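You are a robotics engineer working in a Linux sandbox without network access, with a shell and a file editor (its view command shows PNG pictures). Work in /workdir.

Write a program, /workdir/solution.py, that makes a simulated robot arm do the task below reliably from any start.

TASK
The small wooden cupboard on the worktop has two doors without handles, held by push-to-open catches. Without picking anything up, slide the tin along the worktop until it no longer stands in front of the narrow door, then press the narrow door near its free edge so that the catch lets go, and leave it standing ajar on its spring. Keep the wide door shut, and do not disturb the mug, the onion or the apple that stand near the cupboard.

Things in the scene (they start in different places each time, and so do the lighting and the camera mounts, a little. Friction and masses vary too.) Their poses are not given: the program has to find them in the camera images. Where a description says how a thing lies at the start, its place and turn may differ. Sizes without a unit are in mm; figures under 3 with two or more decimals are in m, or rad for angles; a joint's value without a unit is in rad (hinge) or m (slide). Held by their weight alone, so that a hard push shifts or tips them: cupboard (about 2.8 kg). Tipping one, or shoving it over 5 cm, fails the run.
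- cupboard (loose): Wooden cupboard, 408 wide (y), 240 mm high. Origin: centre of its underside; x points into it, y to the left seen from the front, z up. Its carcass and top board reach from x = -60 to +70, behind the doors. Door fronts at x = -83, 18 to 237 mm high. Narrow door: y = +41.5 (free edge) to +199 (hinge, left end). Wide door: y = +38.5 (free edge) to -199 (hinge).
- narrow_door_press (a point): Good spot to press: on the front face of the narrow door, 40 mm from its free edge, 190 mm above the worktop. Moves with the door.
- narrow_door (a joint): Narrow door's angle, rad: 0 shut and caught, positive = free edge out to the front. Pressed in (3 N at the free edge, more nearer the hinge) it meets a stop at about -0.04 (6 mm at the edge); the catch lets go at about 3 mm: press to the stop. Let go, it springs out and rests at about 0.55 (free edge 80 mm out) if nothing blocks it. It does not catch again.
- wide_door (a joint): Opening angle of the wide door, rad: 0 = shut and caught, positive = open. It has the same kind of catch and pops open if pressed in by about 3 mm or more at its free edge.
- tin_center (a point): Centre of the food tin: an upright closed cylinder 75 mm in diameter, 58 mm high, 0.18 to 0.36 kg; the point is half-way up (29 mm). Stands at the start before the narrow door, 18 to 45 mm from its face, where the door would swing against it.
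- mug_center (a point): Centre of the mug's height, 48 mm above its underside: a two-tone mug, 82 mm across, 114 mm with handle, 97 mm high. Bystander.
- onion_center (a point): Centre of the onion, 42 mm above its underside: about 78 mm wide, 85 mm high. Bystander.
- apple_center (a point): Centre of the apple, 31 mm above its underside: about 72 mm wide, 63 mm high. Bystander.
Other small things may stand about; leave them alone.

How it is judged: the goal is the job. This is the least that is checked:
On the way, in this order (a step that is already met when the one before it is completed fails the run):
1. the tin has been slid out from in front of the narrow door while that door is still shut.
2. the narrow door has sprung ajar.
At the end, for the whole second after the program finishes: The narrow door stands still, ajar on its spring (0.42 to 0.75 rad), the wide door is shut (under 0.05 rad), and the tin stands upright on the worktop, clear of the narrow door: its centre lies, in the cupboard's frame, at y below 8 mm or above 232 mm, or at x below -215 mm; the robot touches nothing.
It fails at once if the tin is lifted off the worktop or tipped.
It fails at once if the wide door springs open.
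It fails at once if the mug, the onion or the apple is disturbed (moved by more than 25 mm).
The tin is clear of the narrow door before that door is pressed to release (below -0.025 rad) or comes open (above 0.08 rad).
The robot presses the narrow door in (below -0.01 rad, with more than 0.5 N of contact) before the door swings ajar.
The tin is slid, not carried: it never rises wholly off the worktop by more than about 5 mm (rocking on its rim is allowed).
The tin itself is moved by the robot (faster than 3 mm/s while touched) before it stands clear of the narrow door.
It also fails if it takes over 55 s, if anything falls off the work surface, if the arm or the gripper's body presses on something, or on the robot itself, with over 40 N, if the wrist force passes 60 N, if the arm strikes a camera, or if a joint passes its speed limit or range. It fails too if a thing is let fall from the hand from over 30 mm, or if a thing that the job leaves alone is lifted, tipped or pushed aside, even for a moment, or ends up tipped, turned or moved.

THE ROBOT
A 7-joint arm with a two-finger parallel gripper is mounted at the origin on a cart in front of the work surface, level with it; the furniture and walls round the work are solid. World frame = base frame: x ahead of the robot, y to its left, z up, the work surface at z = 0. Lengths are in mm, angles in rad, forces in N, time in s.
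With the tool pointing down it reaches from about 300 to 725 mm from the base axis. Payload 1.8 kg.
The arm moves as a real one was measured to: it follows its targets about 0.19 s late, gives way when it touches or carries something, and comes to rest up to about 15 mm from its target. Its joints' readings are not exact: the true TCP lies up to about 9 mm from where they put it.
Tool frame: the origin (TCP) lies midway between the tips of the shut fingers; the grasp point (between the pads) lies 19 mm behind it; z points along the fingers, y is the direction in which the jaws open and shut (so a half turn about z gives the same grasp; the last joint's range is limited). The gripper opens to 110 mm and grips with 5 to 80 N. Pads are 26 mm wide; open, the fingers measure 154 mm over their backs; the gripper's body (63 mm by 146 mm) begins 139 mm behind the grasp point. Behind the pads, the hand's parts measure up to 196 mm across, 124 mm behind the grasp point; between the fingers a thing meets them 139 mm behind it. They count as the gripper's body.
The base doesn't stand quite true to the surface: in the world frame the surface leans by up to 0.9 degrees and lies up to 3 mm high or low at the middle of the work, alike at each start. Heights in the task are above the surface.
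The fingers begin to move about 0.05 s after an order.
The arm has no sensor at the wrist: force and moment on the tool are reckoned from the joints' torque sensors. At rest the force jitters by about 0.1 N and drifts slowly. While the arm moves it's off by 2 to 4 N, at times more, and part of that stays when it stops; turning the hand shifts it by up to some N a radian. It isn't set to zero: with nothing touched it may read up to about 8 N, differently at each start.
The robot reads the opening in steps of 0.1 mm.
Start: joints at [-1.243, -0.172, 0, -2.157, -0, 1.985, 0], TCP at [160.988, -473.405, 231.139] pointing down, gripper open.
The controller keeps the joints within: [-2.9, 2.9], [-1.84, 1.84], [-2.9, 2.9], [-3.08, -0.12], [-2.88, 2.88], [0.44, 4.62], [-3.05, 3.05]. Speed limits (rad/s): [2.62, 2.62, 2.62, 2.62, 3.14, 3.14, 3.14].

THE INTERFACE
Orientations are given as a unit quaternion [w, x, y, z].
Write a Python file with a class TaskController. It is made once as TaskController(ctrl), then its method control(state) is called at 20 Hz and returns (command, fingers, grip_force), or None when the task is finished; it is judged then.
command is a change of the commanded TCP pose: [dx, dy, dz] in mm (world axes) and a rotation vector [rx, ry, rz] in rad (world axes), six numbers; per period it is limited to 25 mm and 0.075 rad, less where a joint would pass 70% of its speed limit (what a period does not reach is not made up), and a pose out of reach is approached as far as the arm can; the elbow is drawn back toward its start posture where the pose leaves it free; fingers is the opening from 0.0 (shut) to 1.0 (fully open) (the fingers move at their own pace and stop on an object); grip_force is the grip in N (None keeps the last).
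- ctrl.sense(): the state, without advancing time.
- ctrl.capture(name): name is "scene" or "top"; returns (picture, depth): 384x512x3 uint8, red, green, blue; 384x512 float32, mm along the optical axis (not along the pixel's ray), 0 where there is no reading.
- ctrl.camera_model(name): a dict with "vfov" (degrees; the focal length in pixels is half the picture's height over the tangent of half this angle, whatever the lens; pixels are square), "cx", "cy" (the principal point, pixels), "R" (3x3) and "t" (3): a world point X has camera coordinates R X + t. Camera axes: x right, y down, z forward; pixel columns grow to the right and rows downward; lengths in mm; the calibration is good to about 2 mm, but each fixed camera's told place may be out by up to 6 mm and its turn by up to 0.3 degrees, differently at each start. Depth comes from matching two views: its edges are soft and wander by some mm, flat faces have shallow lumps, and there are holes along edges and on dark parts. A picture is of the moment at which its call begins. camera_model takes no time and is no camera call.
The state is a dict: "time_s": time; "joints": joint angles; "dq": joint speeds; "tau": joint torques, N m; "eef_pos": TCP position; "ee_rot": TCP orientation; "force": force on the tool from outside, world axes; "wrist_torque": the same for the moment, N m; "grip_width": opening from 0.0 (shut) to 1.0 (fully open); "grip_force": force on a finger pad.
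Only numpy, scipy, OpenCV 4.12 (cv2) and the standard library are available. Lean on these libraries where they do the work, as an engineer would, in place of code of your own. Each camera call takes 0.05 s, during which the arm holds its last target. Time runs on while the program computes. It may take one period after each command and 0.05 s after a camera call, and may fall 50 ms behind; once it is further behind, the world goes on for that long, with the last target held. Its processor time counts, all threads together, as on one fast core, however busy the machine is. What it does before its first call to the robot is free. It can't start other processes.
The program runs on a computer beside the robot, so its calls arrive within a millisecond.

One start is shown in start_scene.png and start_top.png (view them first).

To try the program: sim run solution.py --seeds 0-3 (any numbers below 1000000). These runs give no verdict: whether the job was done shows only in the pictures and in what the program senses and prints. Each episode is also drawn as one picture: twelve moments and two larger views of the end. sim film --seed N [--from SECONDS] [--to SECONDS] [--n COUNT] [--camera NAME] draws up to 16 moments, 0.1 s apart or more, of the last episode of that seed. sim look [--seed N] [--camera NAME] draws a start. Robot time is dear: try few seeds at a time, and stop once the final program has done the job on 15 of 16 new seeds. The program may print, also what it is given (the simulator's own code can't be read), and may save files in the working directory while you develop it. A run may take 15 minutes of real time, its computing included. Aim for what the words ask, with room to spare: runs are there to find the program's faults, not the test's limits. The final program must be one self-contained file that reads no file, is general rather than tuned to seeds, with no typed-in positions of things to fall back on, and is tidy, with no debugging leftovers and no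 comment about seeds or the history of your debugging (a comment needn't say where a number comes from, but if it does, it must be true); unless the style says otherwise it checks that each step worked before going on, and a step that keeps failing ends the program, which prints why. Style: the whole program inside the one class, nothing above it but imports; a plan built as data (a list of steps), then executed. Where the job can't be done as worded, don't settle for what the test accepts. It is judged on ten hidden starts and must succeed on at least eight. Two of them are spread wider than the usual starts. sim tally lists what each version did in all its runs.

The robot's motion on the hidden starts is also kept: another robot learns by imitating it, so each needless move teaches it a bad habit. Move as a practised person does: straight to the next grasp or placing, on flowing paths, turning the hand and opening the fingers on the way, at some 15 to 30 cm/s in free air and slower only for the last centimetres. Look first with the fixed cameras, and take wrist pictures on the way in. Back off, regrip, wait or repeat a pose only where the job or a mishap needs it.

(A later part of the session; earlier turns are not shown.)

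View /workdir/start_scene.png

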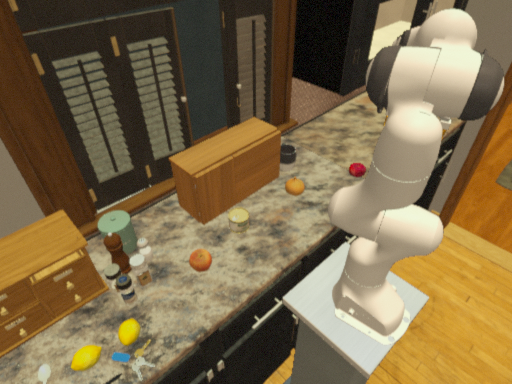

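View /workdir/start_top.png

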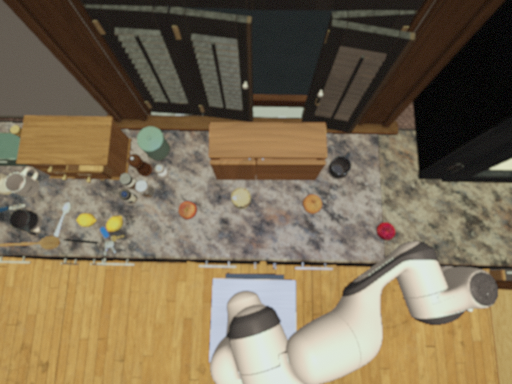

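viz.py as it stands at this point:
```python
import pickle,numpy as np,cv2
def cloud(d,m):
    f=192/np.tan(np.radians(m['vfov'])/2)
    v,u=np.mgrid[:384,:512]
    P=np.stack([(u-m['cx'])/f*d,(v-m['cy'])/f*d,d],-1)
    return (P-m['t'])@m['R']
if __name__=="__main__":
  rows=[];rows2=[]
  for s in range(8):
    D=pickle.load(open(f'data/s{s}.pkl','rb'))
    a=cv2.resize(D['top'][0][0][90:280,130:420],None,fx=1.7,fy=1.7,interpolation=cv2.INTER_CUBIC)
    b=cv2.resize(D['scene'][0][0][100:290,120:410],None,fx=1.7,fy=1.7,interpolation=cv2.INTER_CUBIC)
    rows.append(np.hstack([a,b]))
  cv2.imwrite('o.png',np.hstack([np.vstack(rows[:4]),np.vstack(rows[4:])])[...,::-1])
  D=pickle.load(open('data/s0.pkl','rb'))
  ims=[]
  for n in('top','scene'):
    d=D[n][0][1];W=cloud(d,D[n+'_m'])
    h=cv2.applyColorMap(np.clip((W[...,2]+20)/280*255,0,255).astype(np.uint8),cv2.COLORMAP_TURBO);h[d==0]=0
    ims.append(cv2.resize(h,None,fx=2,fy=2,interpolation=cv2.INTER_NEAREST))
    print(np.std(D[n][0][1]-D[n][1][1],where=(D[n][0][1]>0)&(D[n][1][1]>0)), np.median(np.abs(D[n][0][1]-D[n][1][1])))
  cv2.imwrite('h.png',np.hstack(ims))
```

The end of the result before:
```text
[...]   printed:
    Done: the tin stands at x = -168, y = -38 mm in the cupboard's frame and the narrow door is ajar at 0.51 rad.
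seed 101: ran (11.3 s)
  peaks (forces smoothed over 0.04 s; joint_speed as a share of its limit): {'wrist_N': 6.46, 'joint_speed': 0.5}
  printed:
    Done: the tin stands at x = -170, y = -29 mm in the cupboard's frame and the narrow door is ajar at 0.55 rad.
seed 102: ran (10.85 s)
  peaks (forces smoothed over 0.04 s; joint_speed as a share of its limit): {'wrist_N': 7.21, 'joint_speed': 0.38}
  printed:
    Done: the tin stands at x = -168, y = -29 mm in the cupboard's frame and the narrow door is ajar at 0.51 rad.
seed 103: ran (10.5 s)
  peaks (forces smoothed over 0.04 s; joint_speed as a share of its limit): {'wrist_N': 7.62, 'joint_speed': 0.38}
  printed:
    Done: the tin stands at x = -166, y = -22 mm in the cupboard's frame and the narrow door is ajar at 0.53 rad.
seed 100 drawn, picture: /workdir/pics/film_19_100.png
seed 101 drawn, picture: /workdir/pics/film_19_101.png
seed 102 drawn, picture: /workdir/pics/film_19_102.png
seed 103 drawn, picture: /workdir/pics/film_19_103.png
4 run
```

```bash
cd /workdir; cat > mont.py <<'E'
import cv2,sys,glob,numpy as np
rows=[]
for s in sys.argv[1:]:
    im=cv2.imread(sorted(glob.glob(f'pics/film_*_{s}.png'))[-1])
    a=cv2.resize(im[:225,:300],(600,450),interpolation=cv2.INTER_CUBIC);b=im[675:1125,600:];c=im[675:1125,:600]
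    r=np.hstack([a[110:370,130:470],b[110:370,130:470],c[110:370,140:460]]).copy();cv2.putText(r,s,(5,20),0,.7,(255,255,255),2);rows.append(r)
h=len(rows)//2
cv2.imwrite('o.png',np.hstack([np.vstack(rows[:h]),np.vstack(rows[h:])]))
E
python3 mont.py 100 101 102 103; sim film --seed 103 --from 3.3 --to 5.7 --n 9 --camera scene; cp pics/part_103_0.png p1.png 2>/dev/null; sim film --seed 103 --from 9.5 --to 10.5 --n 4 --camera scene; ls -t pics | head -3
```

View /workdir/o.png

```text
picture: /workdir/pics/part_1_103.png
picture: /workdir/pics/part_2_103.png
part_2_103.png
part_1_103.png
film_19_103.png
```

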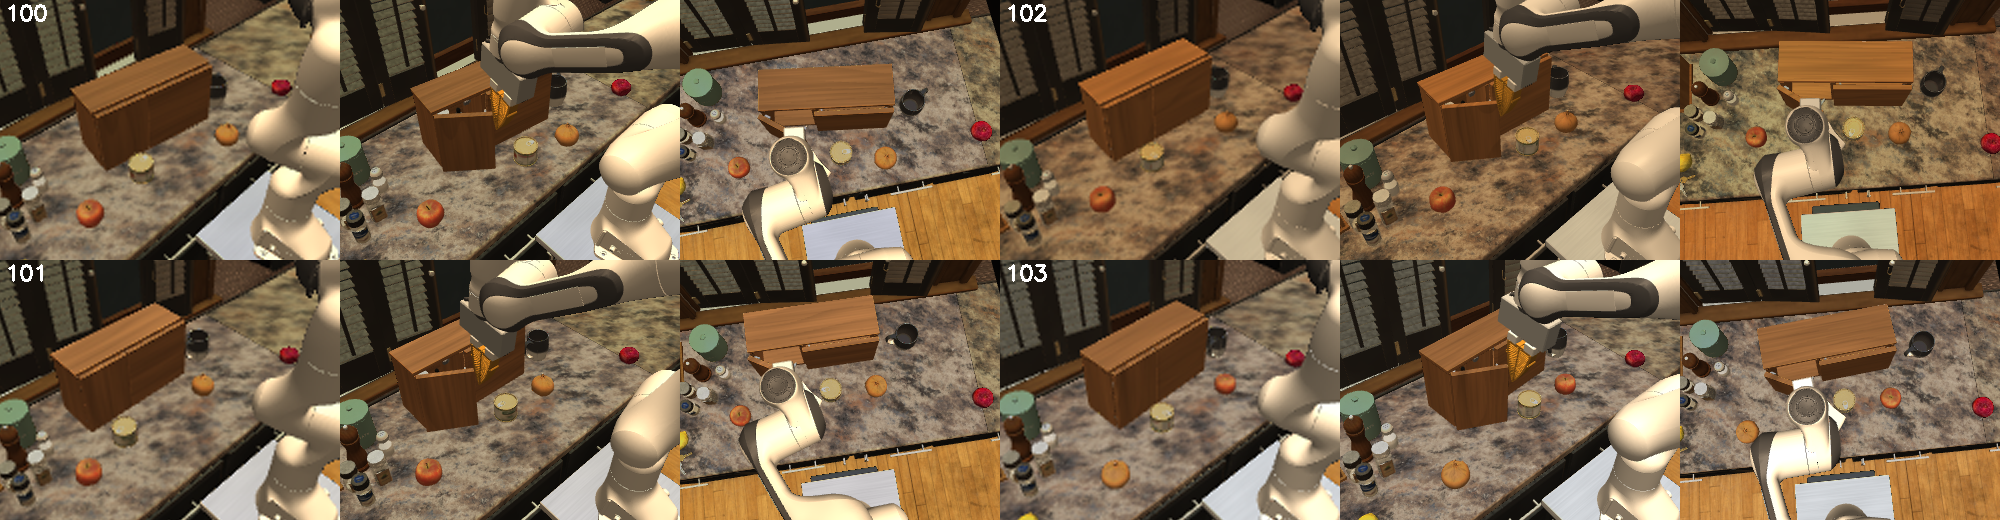

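```bash
cd /workdir; python3 - <<'E'
import cv2,numpy as np
a=cv2.imread('pics/part_1_103.png');b=cv2.imread('pics/part_2_103.png');print(a.shape,b.shape)
def tiles(im,n):
    for cols in (4,3,2):
        w=im.shape[1]//cols;h=w*3//4
        if im.shape[0]==h*-(-n//cols): return [im[i//cols*h:(i//cols+1)*h,i%cols*w:(i%cols+1)*w] for i in range(n)]
T=tiles(a,9);h,w=T[0].shape[:2]
c=[cv2.resize(t[int(.4*h):int(.72*h),int(.36*w):int(.62*w)],(380,350),interpolation=cv2.INTER_CUBIC) for t in T]
U=tiles(b,4);h,w=U[0].shape[:2]
d=[cv2.resize(np.clip(cv2.absdiff(u,U[-1]).astype(int)*6,0,255).astype(np.uint8)[int(.3*h):int(.7*h),int(.3*w):int(.62*w)],(380,350)) for u in U[:3]]
c+=d
cv2.imwrite('o.png',np.vstack([np.hstack(c[i:i+4]) for i in(0,4,8)]))
E
```

View /workdir/o.png

```text
(900, 1200, 3) (900, 1200, 3)
```

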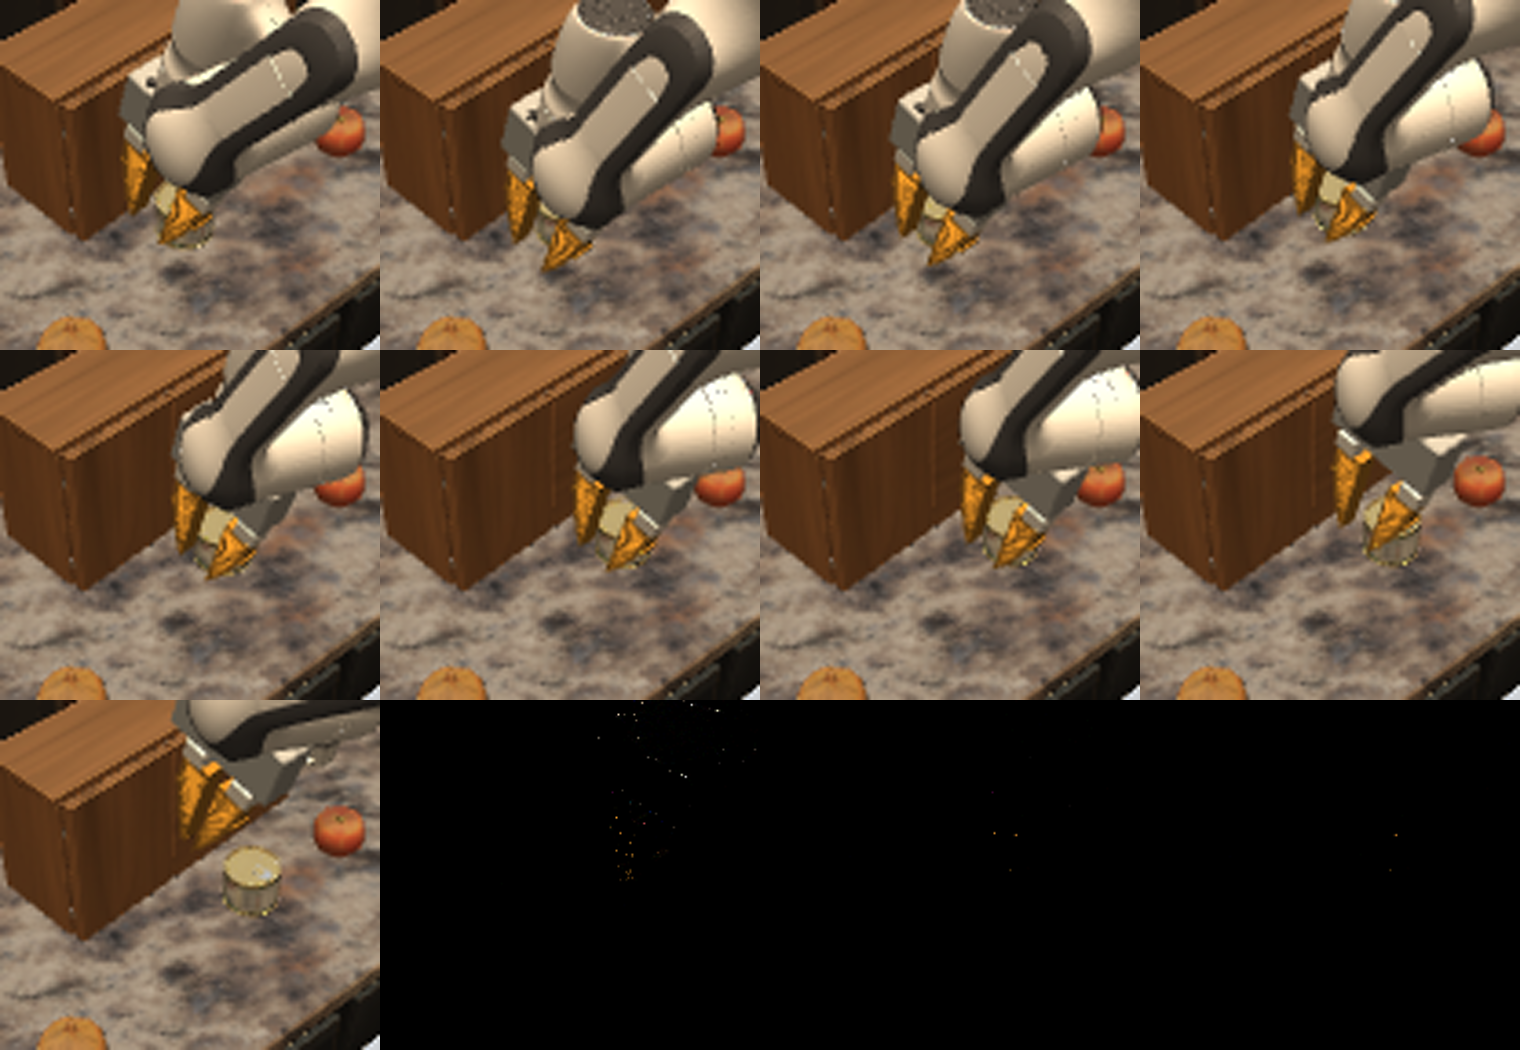

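```bash
cd /workdir; sim run solution.py --seeds 104-109 | grep -v drawn; python3 mont.py 104 105 106 107 108 109
```

View /workdir/o.png

```text
seed 104: ran (11.5 s)
  peaks (forces smoothed over 0.04 s; joint_speed as a share of its limit): {'wrist_N': 7.1, 'joint_speed': 0.32}
  printed:
    Done: the tin stands at x = -178, y = -31 mm in the cupboard's frame and the narrow door is ajar at 0.59 rad.
seed 105: ran (10.45 s)
  peaks (forces smoothed over 0.04 s; joint_speed as a share of its limit): {'wrist_N': 7.53, 'joint_speed': 0.37}
  printed:
    Done: the tin stands at x = -170, y = -27 mm in the cupboard's frame and the narrow door is ajar at 0.53 rad.
seed 106: ran (10.75 s)
  peaks (forces smoothed over 0.04 s; joint_speed as a share of its limit): {'wrist_N': 6.77, 'joint_speed': 0.46}
  printed:
    Done: the tin stands at x = -169, y = -43 mm in the cupboard's frame and the narrow door is ajar at 0.52 rad.
seed 107: ran (10.45 s)
  peaks (forces smoothed over 0.04 s; joint_speed as a share of its limit): {'wrist_N': 6.92, 'joint_speed': 0.37}
  printed:
    Done: the tin stands at x = -167, y = -34 mm in the cupboard's frame and the narrow door is ajar at 0.55 rad.
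seed 108: ran (10.8 s)
  peaks (forces smoothed over 0.04 s; joint_speed as a share of its limit): {'wrist_N': 6.25, 'joint_speed': 0.36}
  printed:
    Done: the tin stands at x = -176, y = -36 mm in the cupboard's frame and the narrow door is ajar at 0.55 rad.
seed 109: ran (10.7 s)
  peaks (forces smoothed over 0.04 s; joint_speed as a share of its limit): {'wrist_N': 7.11, 'joint_speed': 0.39}
  printed:
    Done: the tin stands at x = -171, y = -32 mm in the cupboard's frame and the narrow door is ajar at 0.54 rad.
6 run
```

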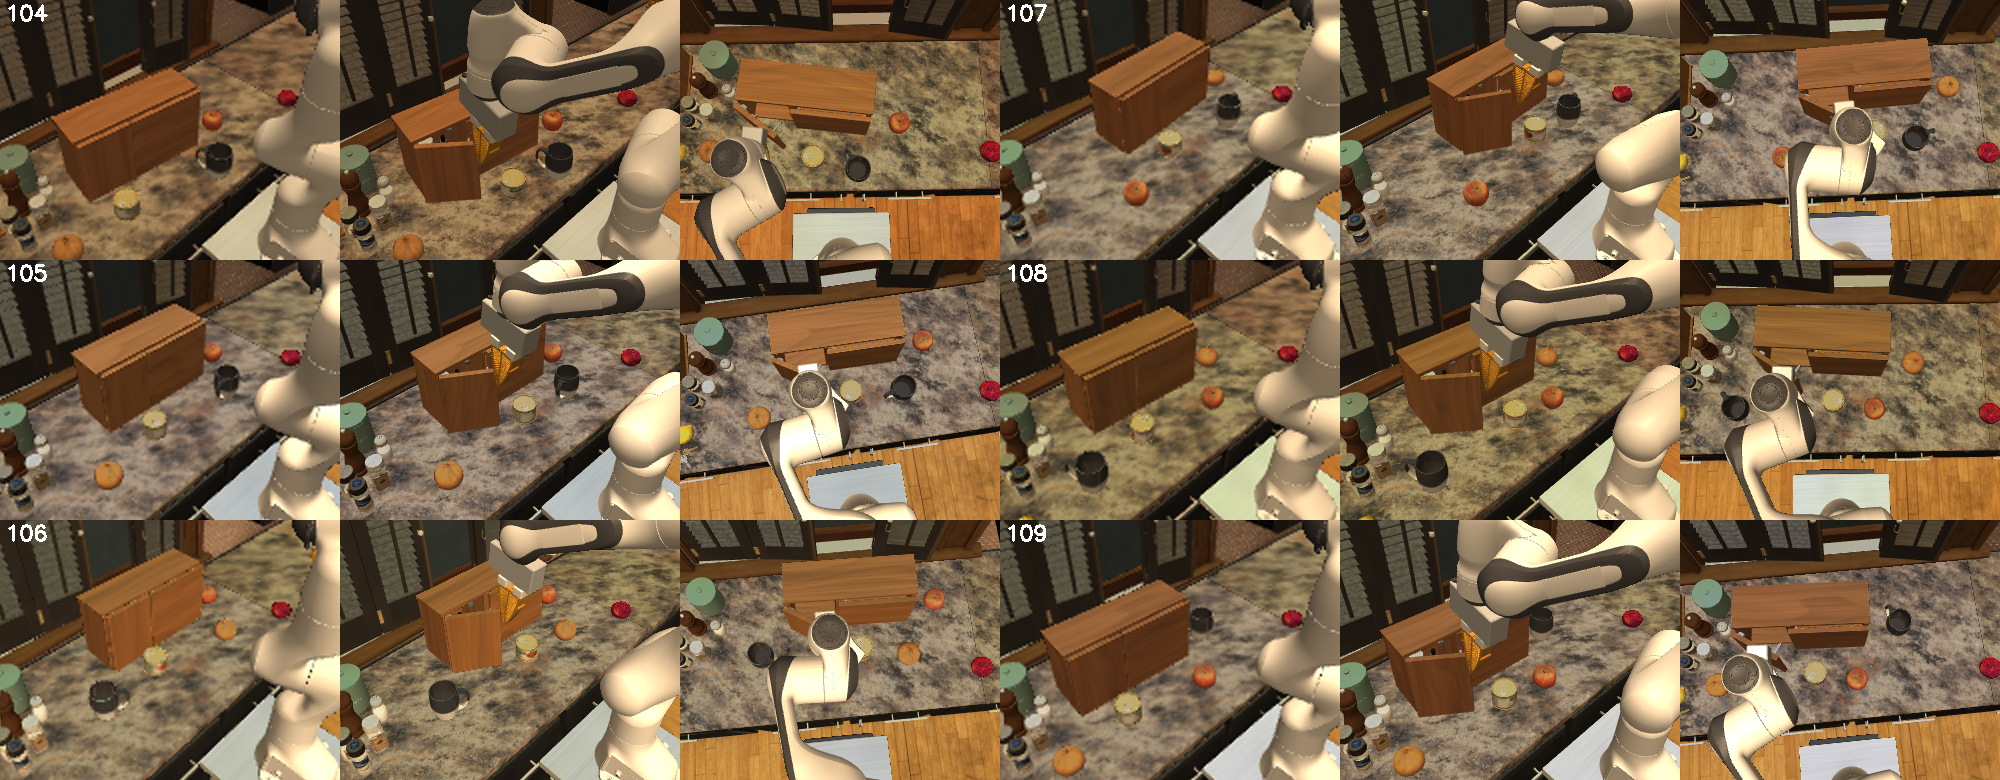

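```bash
cd /workdir; sim run solution.py --seeds 110-115 | grep -v drawn; python3 mont.py 110 111 112 113 114 115; sim tally; cat solution.py
```

View /workdir/o.png

```text
seed 110: ran (11.1 s)
  peaks (forces smoothed over 0.04 s; joint_speed as a share of its limit): {'wrist_N': 6.87, 'joint_speed': 0.36}
  printed:
    Done: the tin stands at x = -183, y = -33 mm in the cupboard's frame and the narrow door is ajar at 0.56 rad.
seed 111: ran (10.7 s)
  peaks (forces smoothed over 0.04 s; joint_speed as a share of its limit): {'wrist_N': 7.99, 'joint_speed': 0.38}
  printed:
    Done: the tin stands at x = -174, y = -29 mm in the cupboard's frame and the narrow door is ajar at 0.58 rad.
seed 112: ran (10.75 s)
  peaks (forces smoothed over 0.04 s; joint_speed as a share of its limit): {'wrist_N': 6.14, 'joint_speed': 0.46}
  printed:
    Done: the tin stands at x = -177, y = -24 mm in the cupboard's frame and the narrow door is ajar at 0.56 rad.
seed 113: ran (11.0 s)
  peaks (forces smoothed over 0.04 s; joint_speed as a share of its limit): {'wrist_N': 8.03, 'joint_speed': 0.38}
  printed:
    Done: the tin stands at x = -165, y = -31 mm in the cupboard's frame and the narrow door is ajar at 0.55 rad.
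seed 114: ran (10.7 s)
  peaks (forces smoothed over 0.04 s; joint_speed as a share of its limit): {'wrist_N': 6.74, 'joint_speed': 0.37}
  printed:
    Done: the tin stands at x = -173, y = -33 mm in the cupboard's frame and the narrow door is ajar at 0.51 rad.
seed 115: ran (10.7 s)
  peaks (forces smoothed over 0.04 s; joint_speed as a share of its limit): {'wrist_N': 8.15, 'joint_speed': 0.37}
  printed:
    Done: the tin stands at x = -174, y = -32 mm in the cupboard's frame and the narrow door is ajar at 0.54 rad.
6 run
version 1, grab.py: 8 runs, on seeds 0-7; peak wrist force 0 N, highest fall 0 mm, largest shift of a thing to be left alone 0 mm
version 2, exp1.py: 1 runs, on seeds 4; peak wrist force 1 N, highest fall 0 mm, largest shift of a thing to be left alone 0 mm
version 3, dbg.py: 1 runs, on seeds 0; peak wrist force 7 N, highest fall 0 mm, largest shift of a thing to be left alone 0 mm
version 4, dbg.py: 3 runs, on seeds 5-7; peak wrist force 7 N, highest fall 0 mm, largest shift of a thing to be left alone 0 mm
version 5, f1.py: 1 runs, on seeds 2; peak wrist force 7 N, highest fall 0 mm, largest shift of a thing to be left alone 0 mm
version 6, f2.py: 1 runs, on seeds 5; peak wrist force 2 N, highest fall 0 mm, largest shift of a thing to be left alone 0 mm
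version 7, solution.py as it stands: 16 runs, on seeds 100-115; peak wrist force 8 N, highest fall 0 mm, largest shift of a thing to be left alone 0 mm
from collections import deque

import cv2
import numpy as np
from scipy import ndimage
from scipy.interpolate import BSpline
from scipy.spatial import cKDTree
from scipy.spatial.transform import Rotation


class TaskController:
    """Slides the tin aside with half-open fingers, then presses the narrow door open.

    Lengths are in mm, angles in rad. Planning is done in the cupboard's frame (x into it,
    y to the left, z above the worktop). A hand pose is (x, y, z, yaw, tilt, gap): at yaw 0
    the jaws open square to the doors, and tilt leans the wrist away from them.
    """

    class Failure(Exception):
        """A step did not work and may be tried again; the message says why."""

    class Abort(Exception):
        """Going on would not help; the message says why."""

    PERIOD = 0.05
    CAMERAS = ("top", "scene")
    TRIES = 3

    # The things.
    CUPBOARD_WIDTH, CUPBOARD_HEIGHT = 408.0, 240.0
    DOOR_X, HINGE_Y, FREE_EDGE_Y = -83.0, 199.0, 41.5
    AJAR = (0.42, 0.75)
    TIN_RADIUS, TIN_HEIGHT = 37.5, 58.0

    # The hand.
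    FULL_GAP = 110.0
    FINGER_HALF_WIDTH = 13.0
    GRIP_FORCE = 40.0
    HAND_DOWN = Rotation.from_matrix([[0, -1, 0], [-1, 0, 0], [0, 0, -1]])

    # The motion.
    FREE_SPEED, NEAR_SPEED, PUSH_SPEED = 290.0, 180.0, 120.0
    ACCELERATION = 700.0
    DELAY_PERIODS, FOLLOW_RATE = 4, 0.45  # the arm as a delay and a first-order lag
    TRIM_GAIN, TRIM_LIMIT = 0.12, 14.0
    BUMP_FORCE = 14.0
    PUSH_GAP, PUSH_Z = 46.0, 28.0
    TIN_IN_HAND = np.array([-7.0, -41.0])  # the tin's centre from the TCP while both fingers push it
    PRESS_Y, PRESS_Z, PRESS_TILT = FREE_EDGE_Y + 40.0, 190.0, np.radians(24)
    PRESS_STANDOFF, PRESS_SPEED = 26.0, 28.0
    TOUCH_FORCE = 2.0
    STOP_FORCE = 7.0
    STOP_TRAVEL = (4.0, 7.0)  # the door meets its stop this far past the touch, at least and at most

    def __init__(self, ctrl):
        self.ctrl = ctrl
        self.state = ctrl.sense()
        self.views = {}          # camera -> (worktop plane, cupboard pose) as that camera sees them
        self.worktop = None      # (a, b, c) of z = a x + b y + c in the world
        self.cupboard = None     # (x, y, yaw) in the world
        self.tin = None          # (x, y) of its centre
        self.obstacles = None    # points on the other things
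        self.door = None         # the narrow door's angle
        self.pose = None         # where the hand is meant to be
        self.extra_travel = 0.0  # grows after a press that did not release the catch

        # The target last sent, and a model of how late the arm follows the planned path.
        self.target_pos = self.state["eef_pos"].copy()
        self.target_rot = Rotation.from_quat(self.state["ee_rot"], scalar_first=True)
        self.pending = deque([self.target_pos.copy()] * self.DELAY_PERIODS, self.DELAY_PERIODS)
        self.expected = self.target_pos.copy()
        self.trim = np.zeros(3)

        self.plan = [
            # name, action, check
            ("survey the worktop", self.survey, self.check_survey),
            ("slide the tin aside", self.slide_tin, self.check_tin_clear),
            ("press the narrow door", self.press_door, self.check_door_ajar),
        ]
        self.script = self.execute()

    def control(self, state):
        periods = round((state["time_s"] - self.state["time_s"]) / self.PERIOD)
        for period in range(periods):
            self.expected += self.FOLLOW_RATE * (self.pending[0] - self.expected)
            if period < periods - 1:
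                self.pending.append(self.pending[-1])
        self.state = state
        return next(self.script, None)

    def execute(self):
        """Runs the plan. Actions and checks that move or wait yield one command a period."""
        for name, action, check in self.plan:
            for _ in range(self.TRIES):
                try:
                    yield from action() or ()
                    yield from check() or ()
                    break
                except self.Failure as failure:
                    print(f"Tried to {name}: {failure}.")
                except self.Abort as reason:
                    print(f"Stopped while trying to {name}: {reason}.")
                    return
            else:
                print(f"Stopped: could not {name} in {self.TRIES} tries.")
                return
        print(f"Done: the tin stands at x = {self.tin[0]:.0f}, y = {self.tin[1]:.0f} mm in the "
              f"cupboard's frame and the narrow door is ajar at {self.door:.2f} rad.")

    # ---------------------------------------------------------------- steps

    def survey(self):
        """Finds the worktop, the cupboard, the tin and whatever else stands about."""
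        clouds, self.obstacles = {}, None
        for name in self.CAMERAS:
            points = self.world_points(name)
            plane = self.fit_worktop(points)
            points[:, 2] -= points[:, :2] @ plane[:2] + plane[2]
            cupboard = self.fit_cupboard(points)
            self.views[name] = plane, cupboard
            clouds[name] = self.into_frame(points, cupboard)
        self.worktop, self.cupboard = np.mean(list(self.views.values()), axis=0)
        self.tin = self.find_tin(list(clouds.values()), lowest_y=self.FREE_EDGE_Y - 20)
        self.obstacles = self.find_obstacles(clouds["top"])
        self.pose = self.measured_pose()

    def check_survey(self):
        first, second = (cupboard for _, cupboard in self.views.values())
        if np.hypot(*(first - second)[:2]) > 35 or abs(first[2] - second[2]) > 0.07:
            raise self.Failure("the cameras disagree about the cupboard")

    def slide_tin(self):
        """Comes down left of the tin, pushes it to the right, and rises to face the door."""
        start, end = self.choose_push()
        x, y, _, *hand = start
        reach = [((x, y, 130, *hand), self.FREE_SPEED),
                 ((x, y, 70, *hand), self.NEAR_SPEED),
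                 (start, self.PUSH_SPEED)]
        if self.pose[1] < y - 400:
            # From afar, swing round the robot's base, clear above the things on the worktop.
            reach[:0] = [((x - 40, y - 350, 190, 0, hand[1] / 2, self.PUSH_GAP), self.FREE_SPEED),
                         ((x - 20, y - 110, 150, *hand), self.FREE_SPEED)]
        arrived = yield from self.follow(reach, guarded=True)
        if arrived:
            yield from self.follow([(end, self.PUSH_SPEED)], guarded=True)

        x, y, z, *hand = self.pose
        back = 15 if arrived else 0
        yield from self.follow([((x, y + back, z + 25, *hand), self.NEAR_SPEED),
                                ((x, y + 2 * back, max(z + 50, 130), *hand), self.FREE_SPEED),
                                (self.press_pose(self.PRESS_STANDOFF + 25), self.FREE_SPEED),
                                (self.press_pose(self.PRESS_STANDOFF), self.NEAR_SPEED)])

    def check_tin_clear(self):
        self.tin = self.find_tin(self.look(), lowest_y=-80)
        if self.tin[1] > self.FREE_EDGE_Y - self.TIN_RADIUS - 6:
            raise self.Failure("the tin still stands before the narrow door")

    def press_door(self):
        """Presses the door to its stop by feel, then draws back out of its swing."""
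        pose = self.press_pose(self.PRESS_STANDOFF)
        if np.linalg.norm(self.pose[:3] - pose[:3]) > 1:
            yield from self.follow([(pose, self.NEAR_SPEED)])

        # The force reading drifts, so it is judged against the latest readings in free air.
        inward = np.array([np.cos(self.cupboard[2]), np.sin(self.cupboard[2]), 0])
        free = deque([-self.state["force"] @ inward], maxlen=14)
        untouched_x = self.measured_pose()[0]
        while pose[0] < self.DOOR_X + 45:
            x = self.measured_pose()[0]
            reading = -self.state["force"] @ inward
            force = reading - np.median(free)
            near = x > self.DOOR_X - 16
            if force < self.TOUCH_FORCE or not near:
                free.append(reading)
                untouched_x = x
            travel = x - untouched_x - self.extra_travel
            at_stop = travel > self.STOP_TRAVEL[0] and force > self.STOP_FORCE
            if at_stop or travel > self.STOP_TRAVEL[1] or force > self.BUMP_FORCE:
                break
            pose[0] += self.PRESS_SPEED * self.PERIOD
            yield self.command(pose, trimming=not near)

        # The target has run ahead of the hand: the way back starts where the hand is.
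        self.pose[0] = self.measured_pose()[0] - self.trim @ inward
        away = (self.DOOR_X - 125, self.PRESS_Y, self.PRESS_Z + 45, 0, self.PRESS_TILT / 3, 0)
        yield from self.follow([(self.press_pose(45), self.NEAR_SPEED), (away, self.FREE_SPEED)])

    def check_door_ajar(self):
        """Watches the narrow door until it has come to rest."""
        last = np.inf
        for _ in range(10):
            for _ in range(5):
                yield self.command(self.pose, trimming=False)
            points = np.vstack(self.look())
            self.door = self.door_angle(points, side=1)
            if abs(self.door - last) < 0.035:
                break
            last = self.door
        else:
            raise self.Abort("the narrow door does not come to rest")
        if self.door_angle(points, side=-1) > 0.2:
            raise self.Abort("the wide door is open")
        if self.door < 0.2:
            self.extra_travel += 3.0
            raise self.Failure("the catch did not let go")
        if not self.AJAR[0] < self.door < self.AJAR[1]:
            raise self.Abort(f"the narrow door stands at {self.door:.2f} rad, not ajar")

    # ---------------------------------------------------------------- planning

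    def choose_push(self):
        """Returns the hand's first and last pose of a push that keeps clear of everything."""
        tin_x, tin_y = self.tin
        obstacles = self.obstacles[:, :2]

        # Come down behind the tin, or midway to its neighbour where the gap is narrow.
        touch_y = tin_y - self.TIN_IN_HAND[1]
        behind = obstacles[(obstacles[:, 1] > tin_y) & (obstacles[:, 0] > tin_x - 85), 1]
        room = behind.min(initial=np.inf) - self.FINGER_HALF_WIDTH - touch_y
        if room < 12:
            raise self.Abort("there is no room for the fingers beside the tin")
        start = np.array([tin_x - 2, touch_y + min(room / 2, 27)])

        # Goals for the tin in order of preference: well past the free edge, veering off the doors.
        lane = min(start[0] + self.TIN_IN_HAND[0], self.DOOR_X - self.TIN_RADIUS - 45)
        goals = [(lane + dx, y) for y in (-32, -22, -14) for dx in (0, -15, 10, -30)]
        tree = cKDTree(obstacles)
        clearances = [tree.query(np.linspace(self.tin, goal, 20))[0].min() - self.TIN_RADIUS
                      for goal in goals]
        best = np.argmax(np.minimum(clearances, 30))
        if clearances[best] < 8:
            raise self.Abort("there is no free lane for the tin")
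        return self.push_pose(*start), self.push_pose(*(goals[best] - self.TIN_IN_HAND))

    def push_pose(self, x, y):
        """The nearer the doors, the more the hand leans back to keep its body off them."""
        tilt = np.radians(np.interp(self.DOOR_X - x, (58, 88), (19, 9)))
        return np.array([x, y, self.PUSH_Z, 0, tilt, self.PUSH_GAP])

    def press_pose(self, standoff):
        return np.array([self.DOOR_X - standoff, self.PRESS_Y, self.PRESS_Z, 0, self.PRESS_TILT, 0])

    def trajectory(self, waypoints):
        """Rounds the corners of a list of (pose, speed) and returns one pose for each period."""
        nodes = np.array([(*self.pose, waypoints[0][1])] + [(*p, v) for p, v in waypoints])
        degree = min(2, len(waypoints))
        knots = np.pad(np.linspace(0, 1, len(nodes) - degree + 1), degree, mode="edge")
        path = BSpline(knots, nodes, degree)(np.linspace(0, 1, 300))
        chords = np.diff(path[:, :3], axis=0)
        lengths = np.linalg.norm(chords, axis=1) + 1e-6
        bends = np.linalg.norm(np.diff(chords / lengths[:, None], axis=0), axis=1) / lengths[1:]

        # Squared speed, limited by the waypoints' speeds, by bends, and by starting and stopping.
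        squared = np.minimum(path[1:-1, 6] ** 2, self.ACCELERATION / (bends + 1e-9))
        squared = np.pad(squared, 1)
        gain = 2 * self.ACCELERATION * np.r_[0, np.cumsum(lengths)]
        squared = np.minimum.accumulate(squared - gain) + gain
        squared = np.minimum.accumulate((squared + gain)[::-1])[::-1] - gain
        speeds = np.sqrt(np.maximum(squared, 0))
        times = np.r_[0, np.cumsum(2 * lengths / (speeds[:-1] + speeds[1:]))]
        ticks = np.linspace(0, times[-1], int(np.ceil(times[-1] / self.PERIOD)) + 1)[1:]
        return np.column_stack([np.interp(ticks, times, column) for column in path.T[:6]])

    # ---------------------------------------------------------------- moving

    def follow(self, waypoints, guarded=False):
        """Moves along the waypoints. If guarded, stops and returns False when held up."""
        start_force = self.state["force"]
        for pose in self.trajectory(waypoints):
            bumped = np.linalg.norm(self.state["force"] - start_force) > self.BUMP_FORCE
            astray = np.linalg.norm(self.expected - self.state["eef_pos"]) > 35
            if guarded and (bumped or astray):
                print("The hand was held up on its way.")
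                self.pose = self.measured_pose()
                return False
            yield self.command(pose, trimming=True)
        return True

    def command(self, pose, trimming):
        """One period's command toward a pose, trimmed for the arm's friction and sag."""
        self.pose = np.array(pose, float)
        x, y, z, yaw, tilt, gap = self.pose
        heading = Rotation.from_euler("z", self.cupboard[2])
        position = heading.apply([x, y, z]) + [*self.cupboard[:2], 0]
        position[2] += position[:2] @ self.worktop[:2] + self.worktop[2]
        rotation = heading * Rotation.from_euler("zy", [yaw, -tilt]) * self.HAND_DOWN

        # At speed the error says little about the slow moves that follow, so the trim fades.
        if np.linalg.norm(self.pending[1] - self.pending[0]) > 1.1 * self.NEAR_SPEED * self.PERIOD:
            self.trim *= 0.85
        elif trimming:
            self.trim += self.TRIM_GAIN * (self.expected - self.state["eef_pos"])
            self.trim = np.clip(self.trim, -self.TRIM_LIMIT, self.TRIM_LIMIT)
        self.pending.append(position)
        step = self.limited(position + self.trim - self.target_pos, 24.0)
        turn = self.limited((rotation * self.target_rot.inv()).as_rotvec(), 0.07)
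        self.target_pos += step
        self.target_rot = Rotation.from_rotvec(turn) * self.target_rot
        return np.r_[step, turn], float(np.clip(gap / self.FULL_GAP, 0, 1)), self.GRIP_FORCE

    def measured_pose(self):
        position = self.state["eef_pos"].copy()
        position[2] -= position[:2] @ self.worktop[:2] + self.worktop[2]
        hand = Rotation.from_quat(self.state["ee_rot"], scalar_first=True)
        turned = Rotation.from_euler("z", -self.cupboard[2]) * hand * self.HAND_DOWN.inv()
        yaw, pitch, _ = turned.as_euler("zyx")
        return np.r_[self.into_frame(position[None], self.cupboard)[0],
                     yaw, -pitch, self.state["grip_width"] * self.FULL_GAP]

    @staticmethod
    def limited(vector, length):
        return vector * length / max(np.linalg.norm(vector), length)

    # ---------------------------------------------------------------- seeing

    def world_points(self, name):
        """Takes a picture and returns its points over the worktop within the arm's reach."""
        _, depth = self.ctrl.capture(name)
        model = self.ctrl.camera_model(name)
        focal = depth.shape[0] / 2 / np.tan(np.radians(model["vfov"]) / 2)
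        rows, columns = np.nonzero(depth)
        z = depth[rows, columns]
        seen = np.column_stack([(columns - model["cx"]) * z / focal,
                                (rows - model["cy"]) * z / focal, z])
        points = (seen - model["t"]) @ model["R"]
        x, y, z = points.T
        return points[(x > 200) & (x < 800) & (np.abs(y) < 600) & (z > -30) & (z < 280)]

    def look(self):
        """Both cameras' points in the cupboard's frame, each by its own view of the cupboard."""
        clouds = []
        for name, (plane, cupboard) in self.views.items():
            points = self.world_points(name)
            points[:, 2] -= points[:, :2] @ plane[:2] + plane[2]
            clouds.append(self.into_frame(points, cupboard))
        return clouds

    @staticmethod
    def into_frame(points, frame):
        x, y, yaw = frame
        return (points - [x, y, 0]) @ Rotation.from_euler("z", yaw).as_matrix()

    @staticmethod
    def blobs(points, cell):
        """Labels the points by the connected patch that they form seen from above."""
        cells = ((points[:, :2] - points[:, :2].min(axis=0)) / cell).astype(int)
        grid = np.zeros(cells.max(axis=0) + 1, bool)
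        grid[tuple(cells.T)] = True
        return ndimage.label(grid, np.ones((3, 3)))[0][tuple(cells.T)]

    def fit_worktop(self, points):
        flat = points[np.abs(points[:, 2]) < 22][::4]
        if len(flat) < 500:
            raise self.Failure("the worktop is not in view")
        for _ in range(4):
            terms = np.column_stack([flat[:, :2], np.ones(len(flat))])
            plane = np.linalg.lstsq(terms, flat[:, 2], rcond=None)[0]
            errors = flat[:, 2] - terms @ plane
            flat = flat[np.abs(errors) < 2.5 * errors.std()]
        return plane

    def fit_cupboard(self, points):
        """Returns (x, y, yaw): roughly from the top board, then exactly from the door fronts."""
        high = points[np.abs(points[:, 2] - self.CUPBOARD_HEIGHT) < 10]
        walls = cKDTree(points[points[:, 2] > self.CUPBOARD_HEIGHT + 20, :2])
        high = high[np.isinf(walls.query(high[:, :2], distance_upper_bound=15)[0])]
        labels = self.blobs(high, 8.0) if len(high) else np.zeros(0, int)
        counts = np.bincount(labels, minlength=1)
        for label in np.argsort(-counts)[:np.count_nonzero(counts > 300)]:
            board = high[labels == label]
            centre, sides, angle = cv2.minAreaRect(board[:, :2].astype(np.float32))
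            if abs(max(sides) - self.CUPBOARD_WIDTH) < 50 and 100 < min(sides) < 210:
                break
        else:
            raise self.Failure("the cupboard is not in view")

        frame = np.array([*centre, np.radians((angle + 45) % 90 - 45)])
        band = points[(points[:, 2] > 105) & (points[:, 2] < 215)]
        for tolerance in (28, 12, 8):
            x, y, _ = self.into_frame(band, frame).T
            front = (np.abs(x - self.DOOR_X) < tolerance) & (np.abs(y) < self.HINGE_Y - 20)
            if front.sum() < 100:
                raise self.Failure("the doors are not in view")
            slope, offset = np.polyfit(y[front], x[front], 1)
            middle = np.percentile(self.into_frame(board, frame)[:, 1], (1, 99)).mean()
            shift = Rotation.from_euler("z", frame[2]).apply([offset - self.DOOR_X, middle, 0])
            frame[:2] += shift[:2]
            frame[2] -= slope
        return frame

    def find_tin(self, clouds, lowest_y):
        """Returns the centre of the tin's lid, sought along the front of the cupboard."""
        points = np.vstack(clouds)
        x, _, z = points.T
        lid = points[(np.abs(z - self.TIN_HEIGHT + 2) < 9) & (x < self.DOOR_X - 10), :2]
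        if self.obstacles is not None and len(lid):
            lid = lid[cKDTree(self.obstacles[:, :2]).query(lid)[0] > 8]
        grid = np.mgrid[self.DOOR_X - 125:self.DOOR_X - 35:6, lowest_y:self.HINGE_Y + 20:6]
        spots = grid.reshape(2, -1).T
        tree = cKDTree(lid)
        counts = tree.query_ball_point(spots, self.TIN_RADIUS, return_length=True)
        if counts.max() < 80:
            raise self.Failure("no upright tin is in view")
        centre = spots[counts.argmax()]
        for _ in range(4):
            centre = lid[tree.query_ball_point(centre, self.TIN_RADIUS + 6)].mean(axis=0)
        return centre

    def find_obstacles(self, points):
        """Returns the points of everything but the tin that stands before the doors' plane."""
        standing = points[(points[:, 2] > 18) & (points[:, 0] < self.DOOR_X - 20)]
        others = standing[np.linalg.norm(standing[:, :2] - self.tin, axis=1) > self.TIN_RADIUS + 17]
        if len(others) == 0:
            return others
        labels = self.blobs(others, 7.0)
        return others[np.bincount(labels)[labels] >= 12]

    def door_angle(self, points, side):
        """Opening angle of the door hinged on the left (side 1) or on the right (side -1)."""
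        band = points[(points[:, 2] > 105) & (points[:, 2] < 215)]
        out, along = self.DOOR_X - band[:, 0], self.HINGE_Y - side * band[:, 1]
        radius, bearing = np.hypot(out, along), np.arctan2(out, along)
        leaf = (radius > 35) & (radius < 140) & (bearing > -0.15) & (bearing < 1.2)
        if leaf.sum() < 60:
            raise self.Abort("a door is hidden from the cameras")
        leaf &= np.abs(bearing - np.median(bearing[leaf])) * radius < 10
        return np.arctan(np.polyfit(along[leaf], out[leaf], 1)[0])
```

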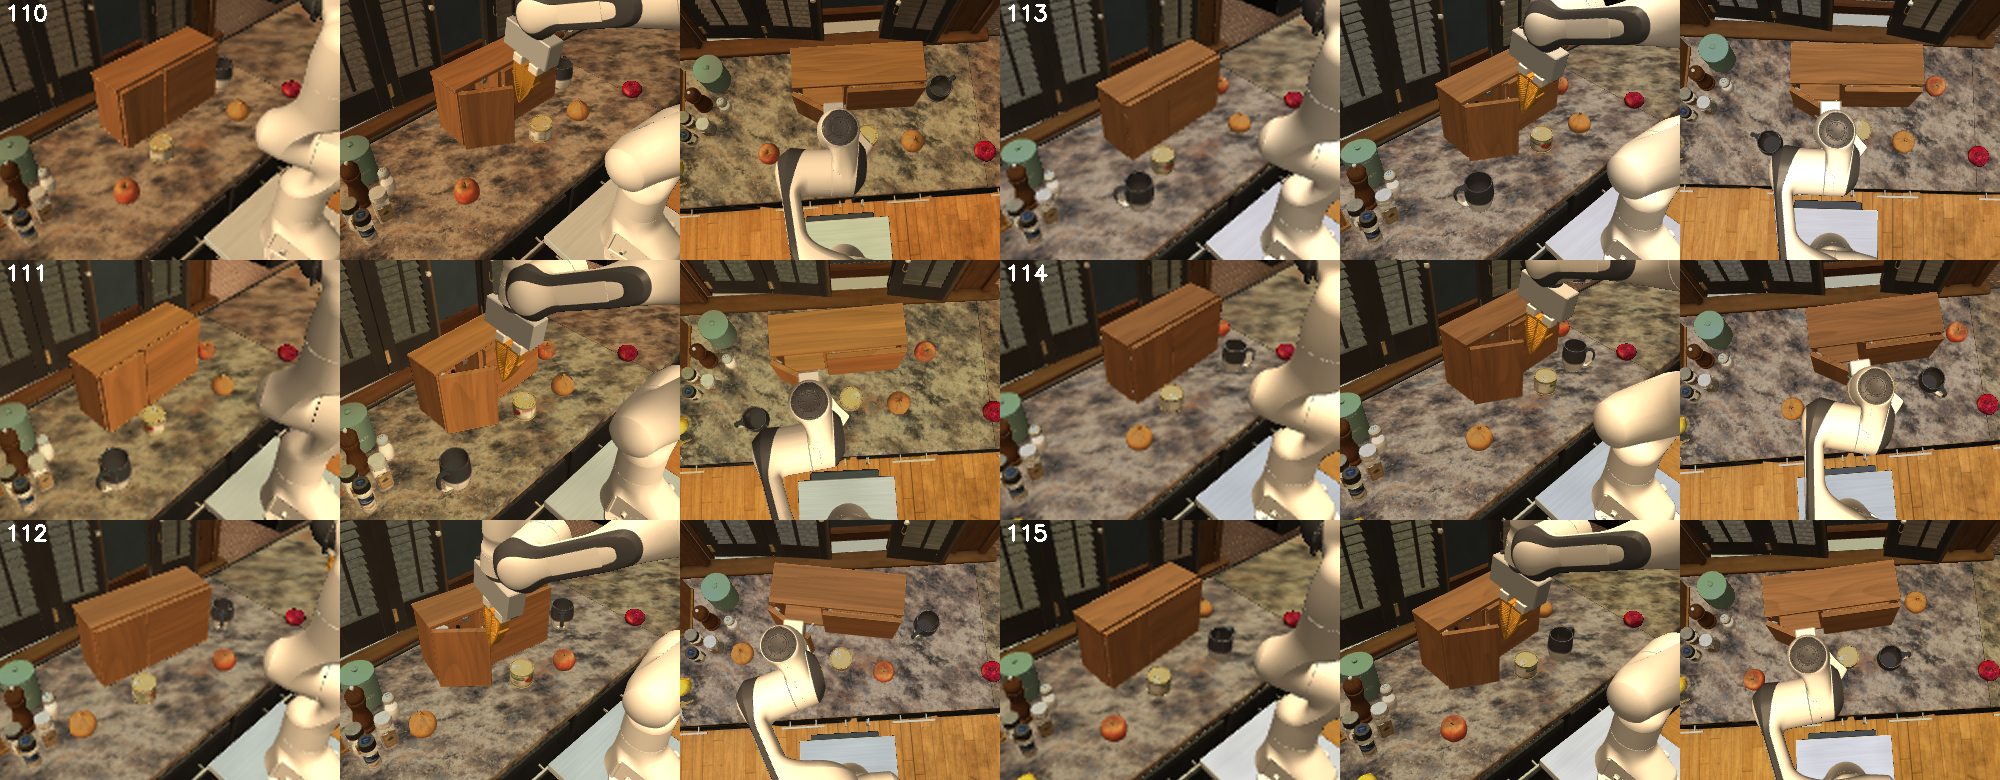

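```bash
cd /workdir; cat > off2.py <<'E'
import pickle,numpy as np
from scipy.spatial.transform import Rotation as Ro
from solution import TaskController as T
class C:
    def __init__(s,D,a,d):s.D=D;s.Q=Ro.from_euler('z',a).as_matrix();c=np.array([580,0,0.]);s.o=c-s.Q@c+d
    def sense(s):return s.D['state']
    def capture(s,n):return s.D[n][1]
    def camera_model(s,n):
        m=dict(s.D[n+'_m']);m['R']=m['R']@s.Q.T;m['t']=m['t']-m['R']@s.o;return m
w=0;bad=0;n=0
for s in range(8):
    D=pickle.load(open(f'data/s{s}.pkl','rb'));b=T(C(D,0,np.zeros(3)));b.survey()
    for a in(-.2,.2):
        for d in([-50,60,0],[40,-60,0]):
            n+=1;c=T(C(D,a,np.array(d)))
            try: c.survey();c.check_survey();c.choose_push();w=max(w,np.linalg.norm(c.tin-b.tin))
            except Exception as e: bad+=1;print(s,a,d,repr(e))
print(n,bad,w)
E
python3 off2.py; mkdir -p dev; mv dbg*.py f1.py f2.py exp1.py grab.py kin.py lag.py mont.py off*.py per.py show.py summ.py v2.py v3.py viz.py o.png h.png data dev/; ls
```

```text
32 0 0.3313715865929515
dev
pics
solution.py
start_scene.png
start_top.png
```

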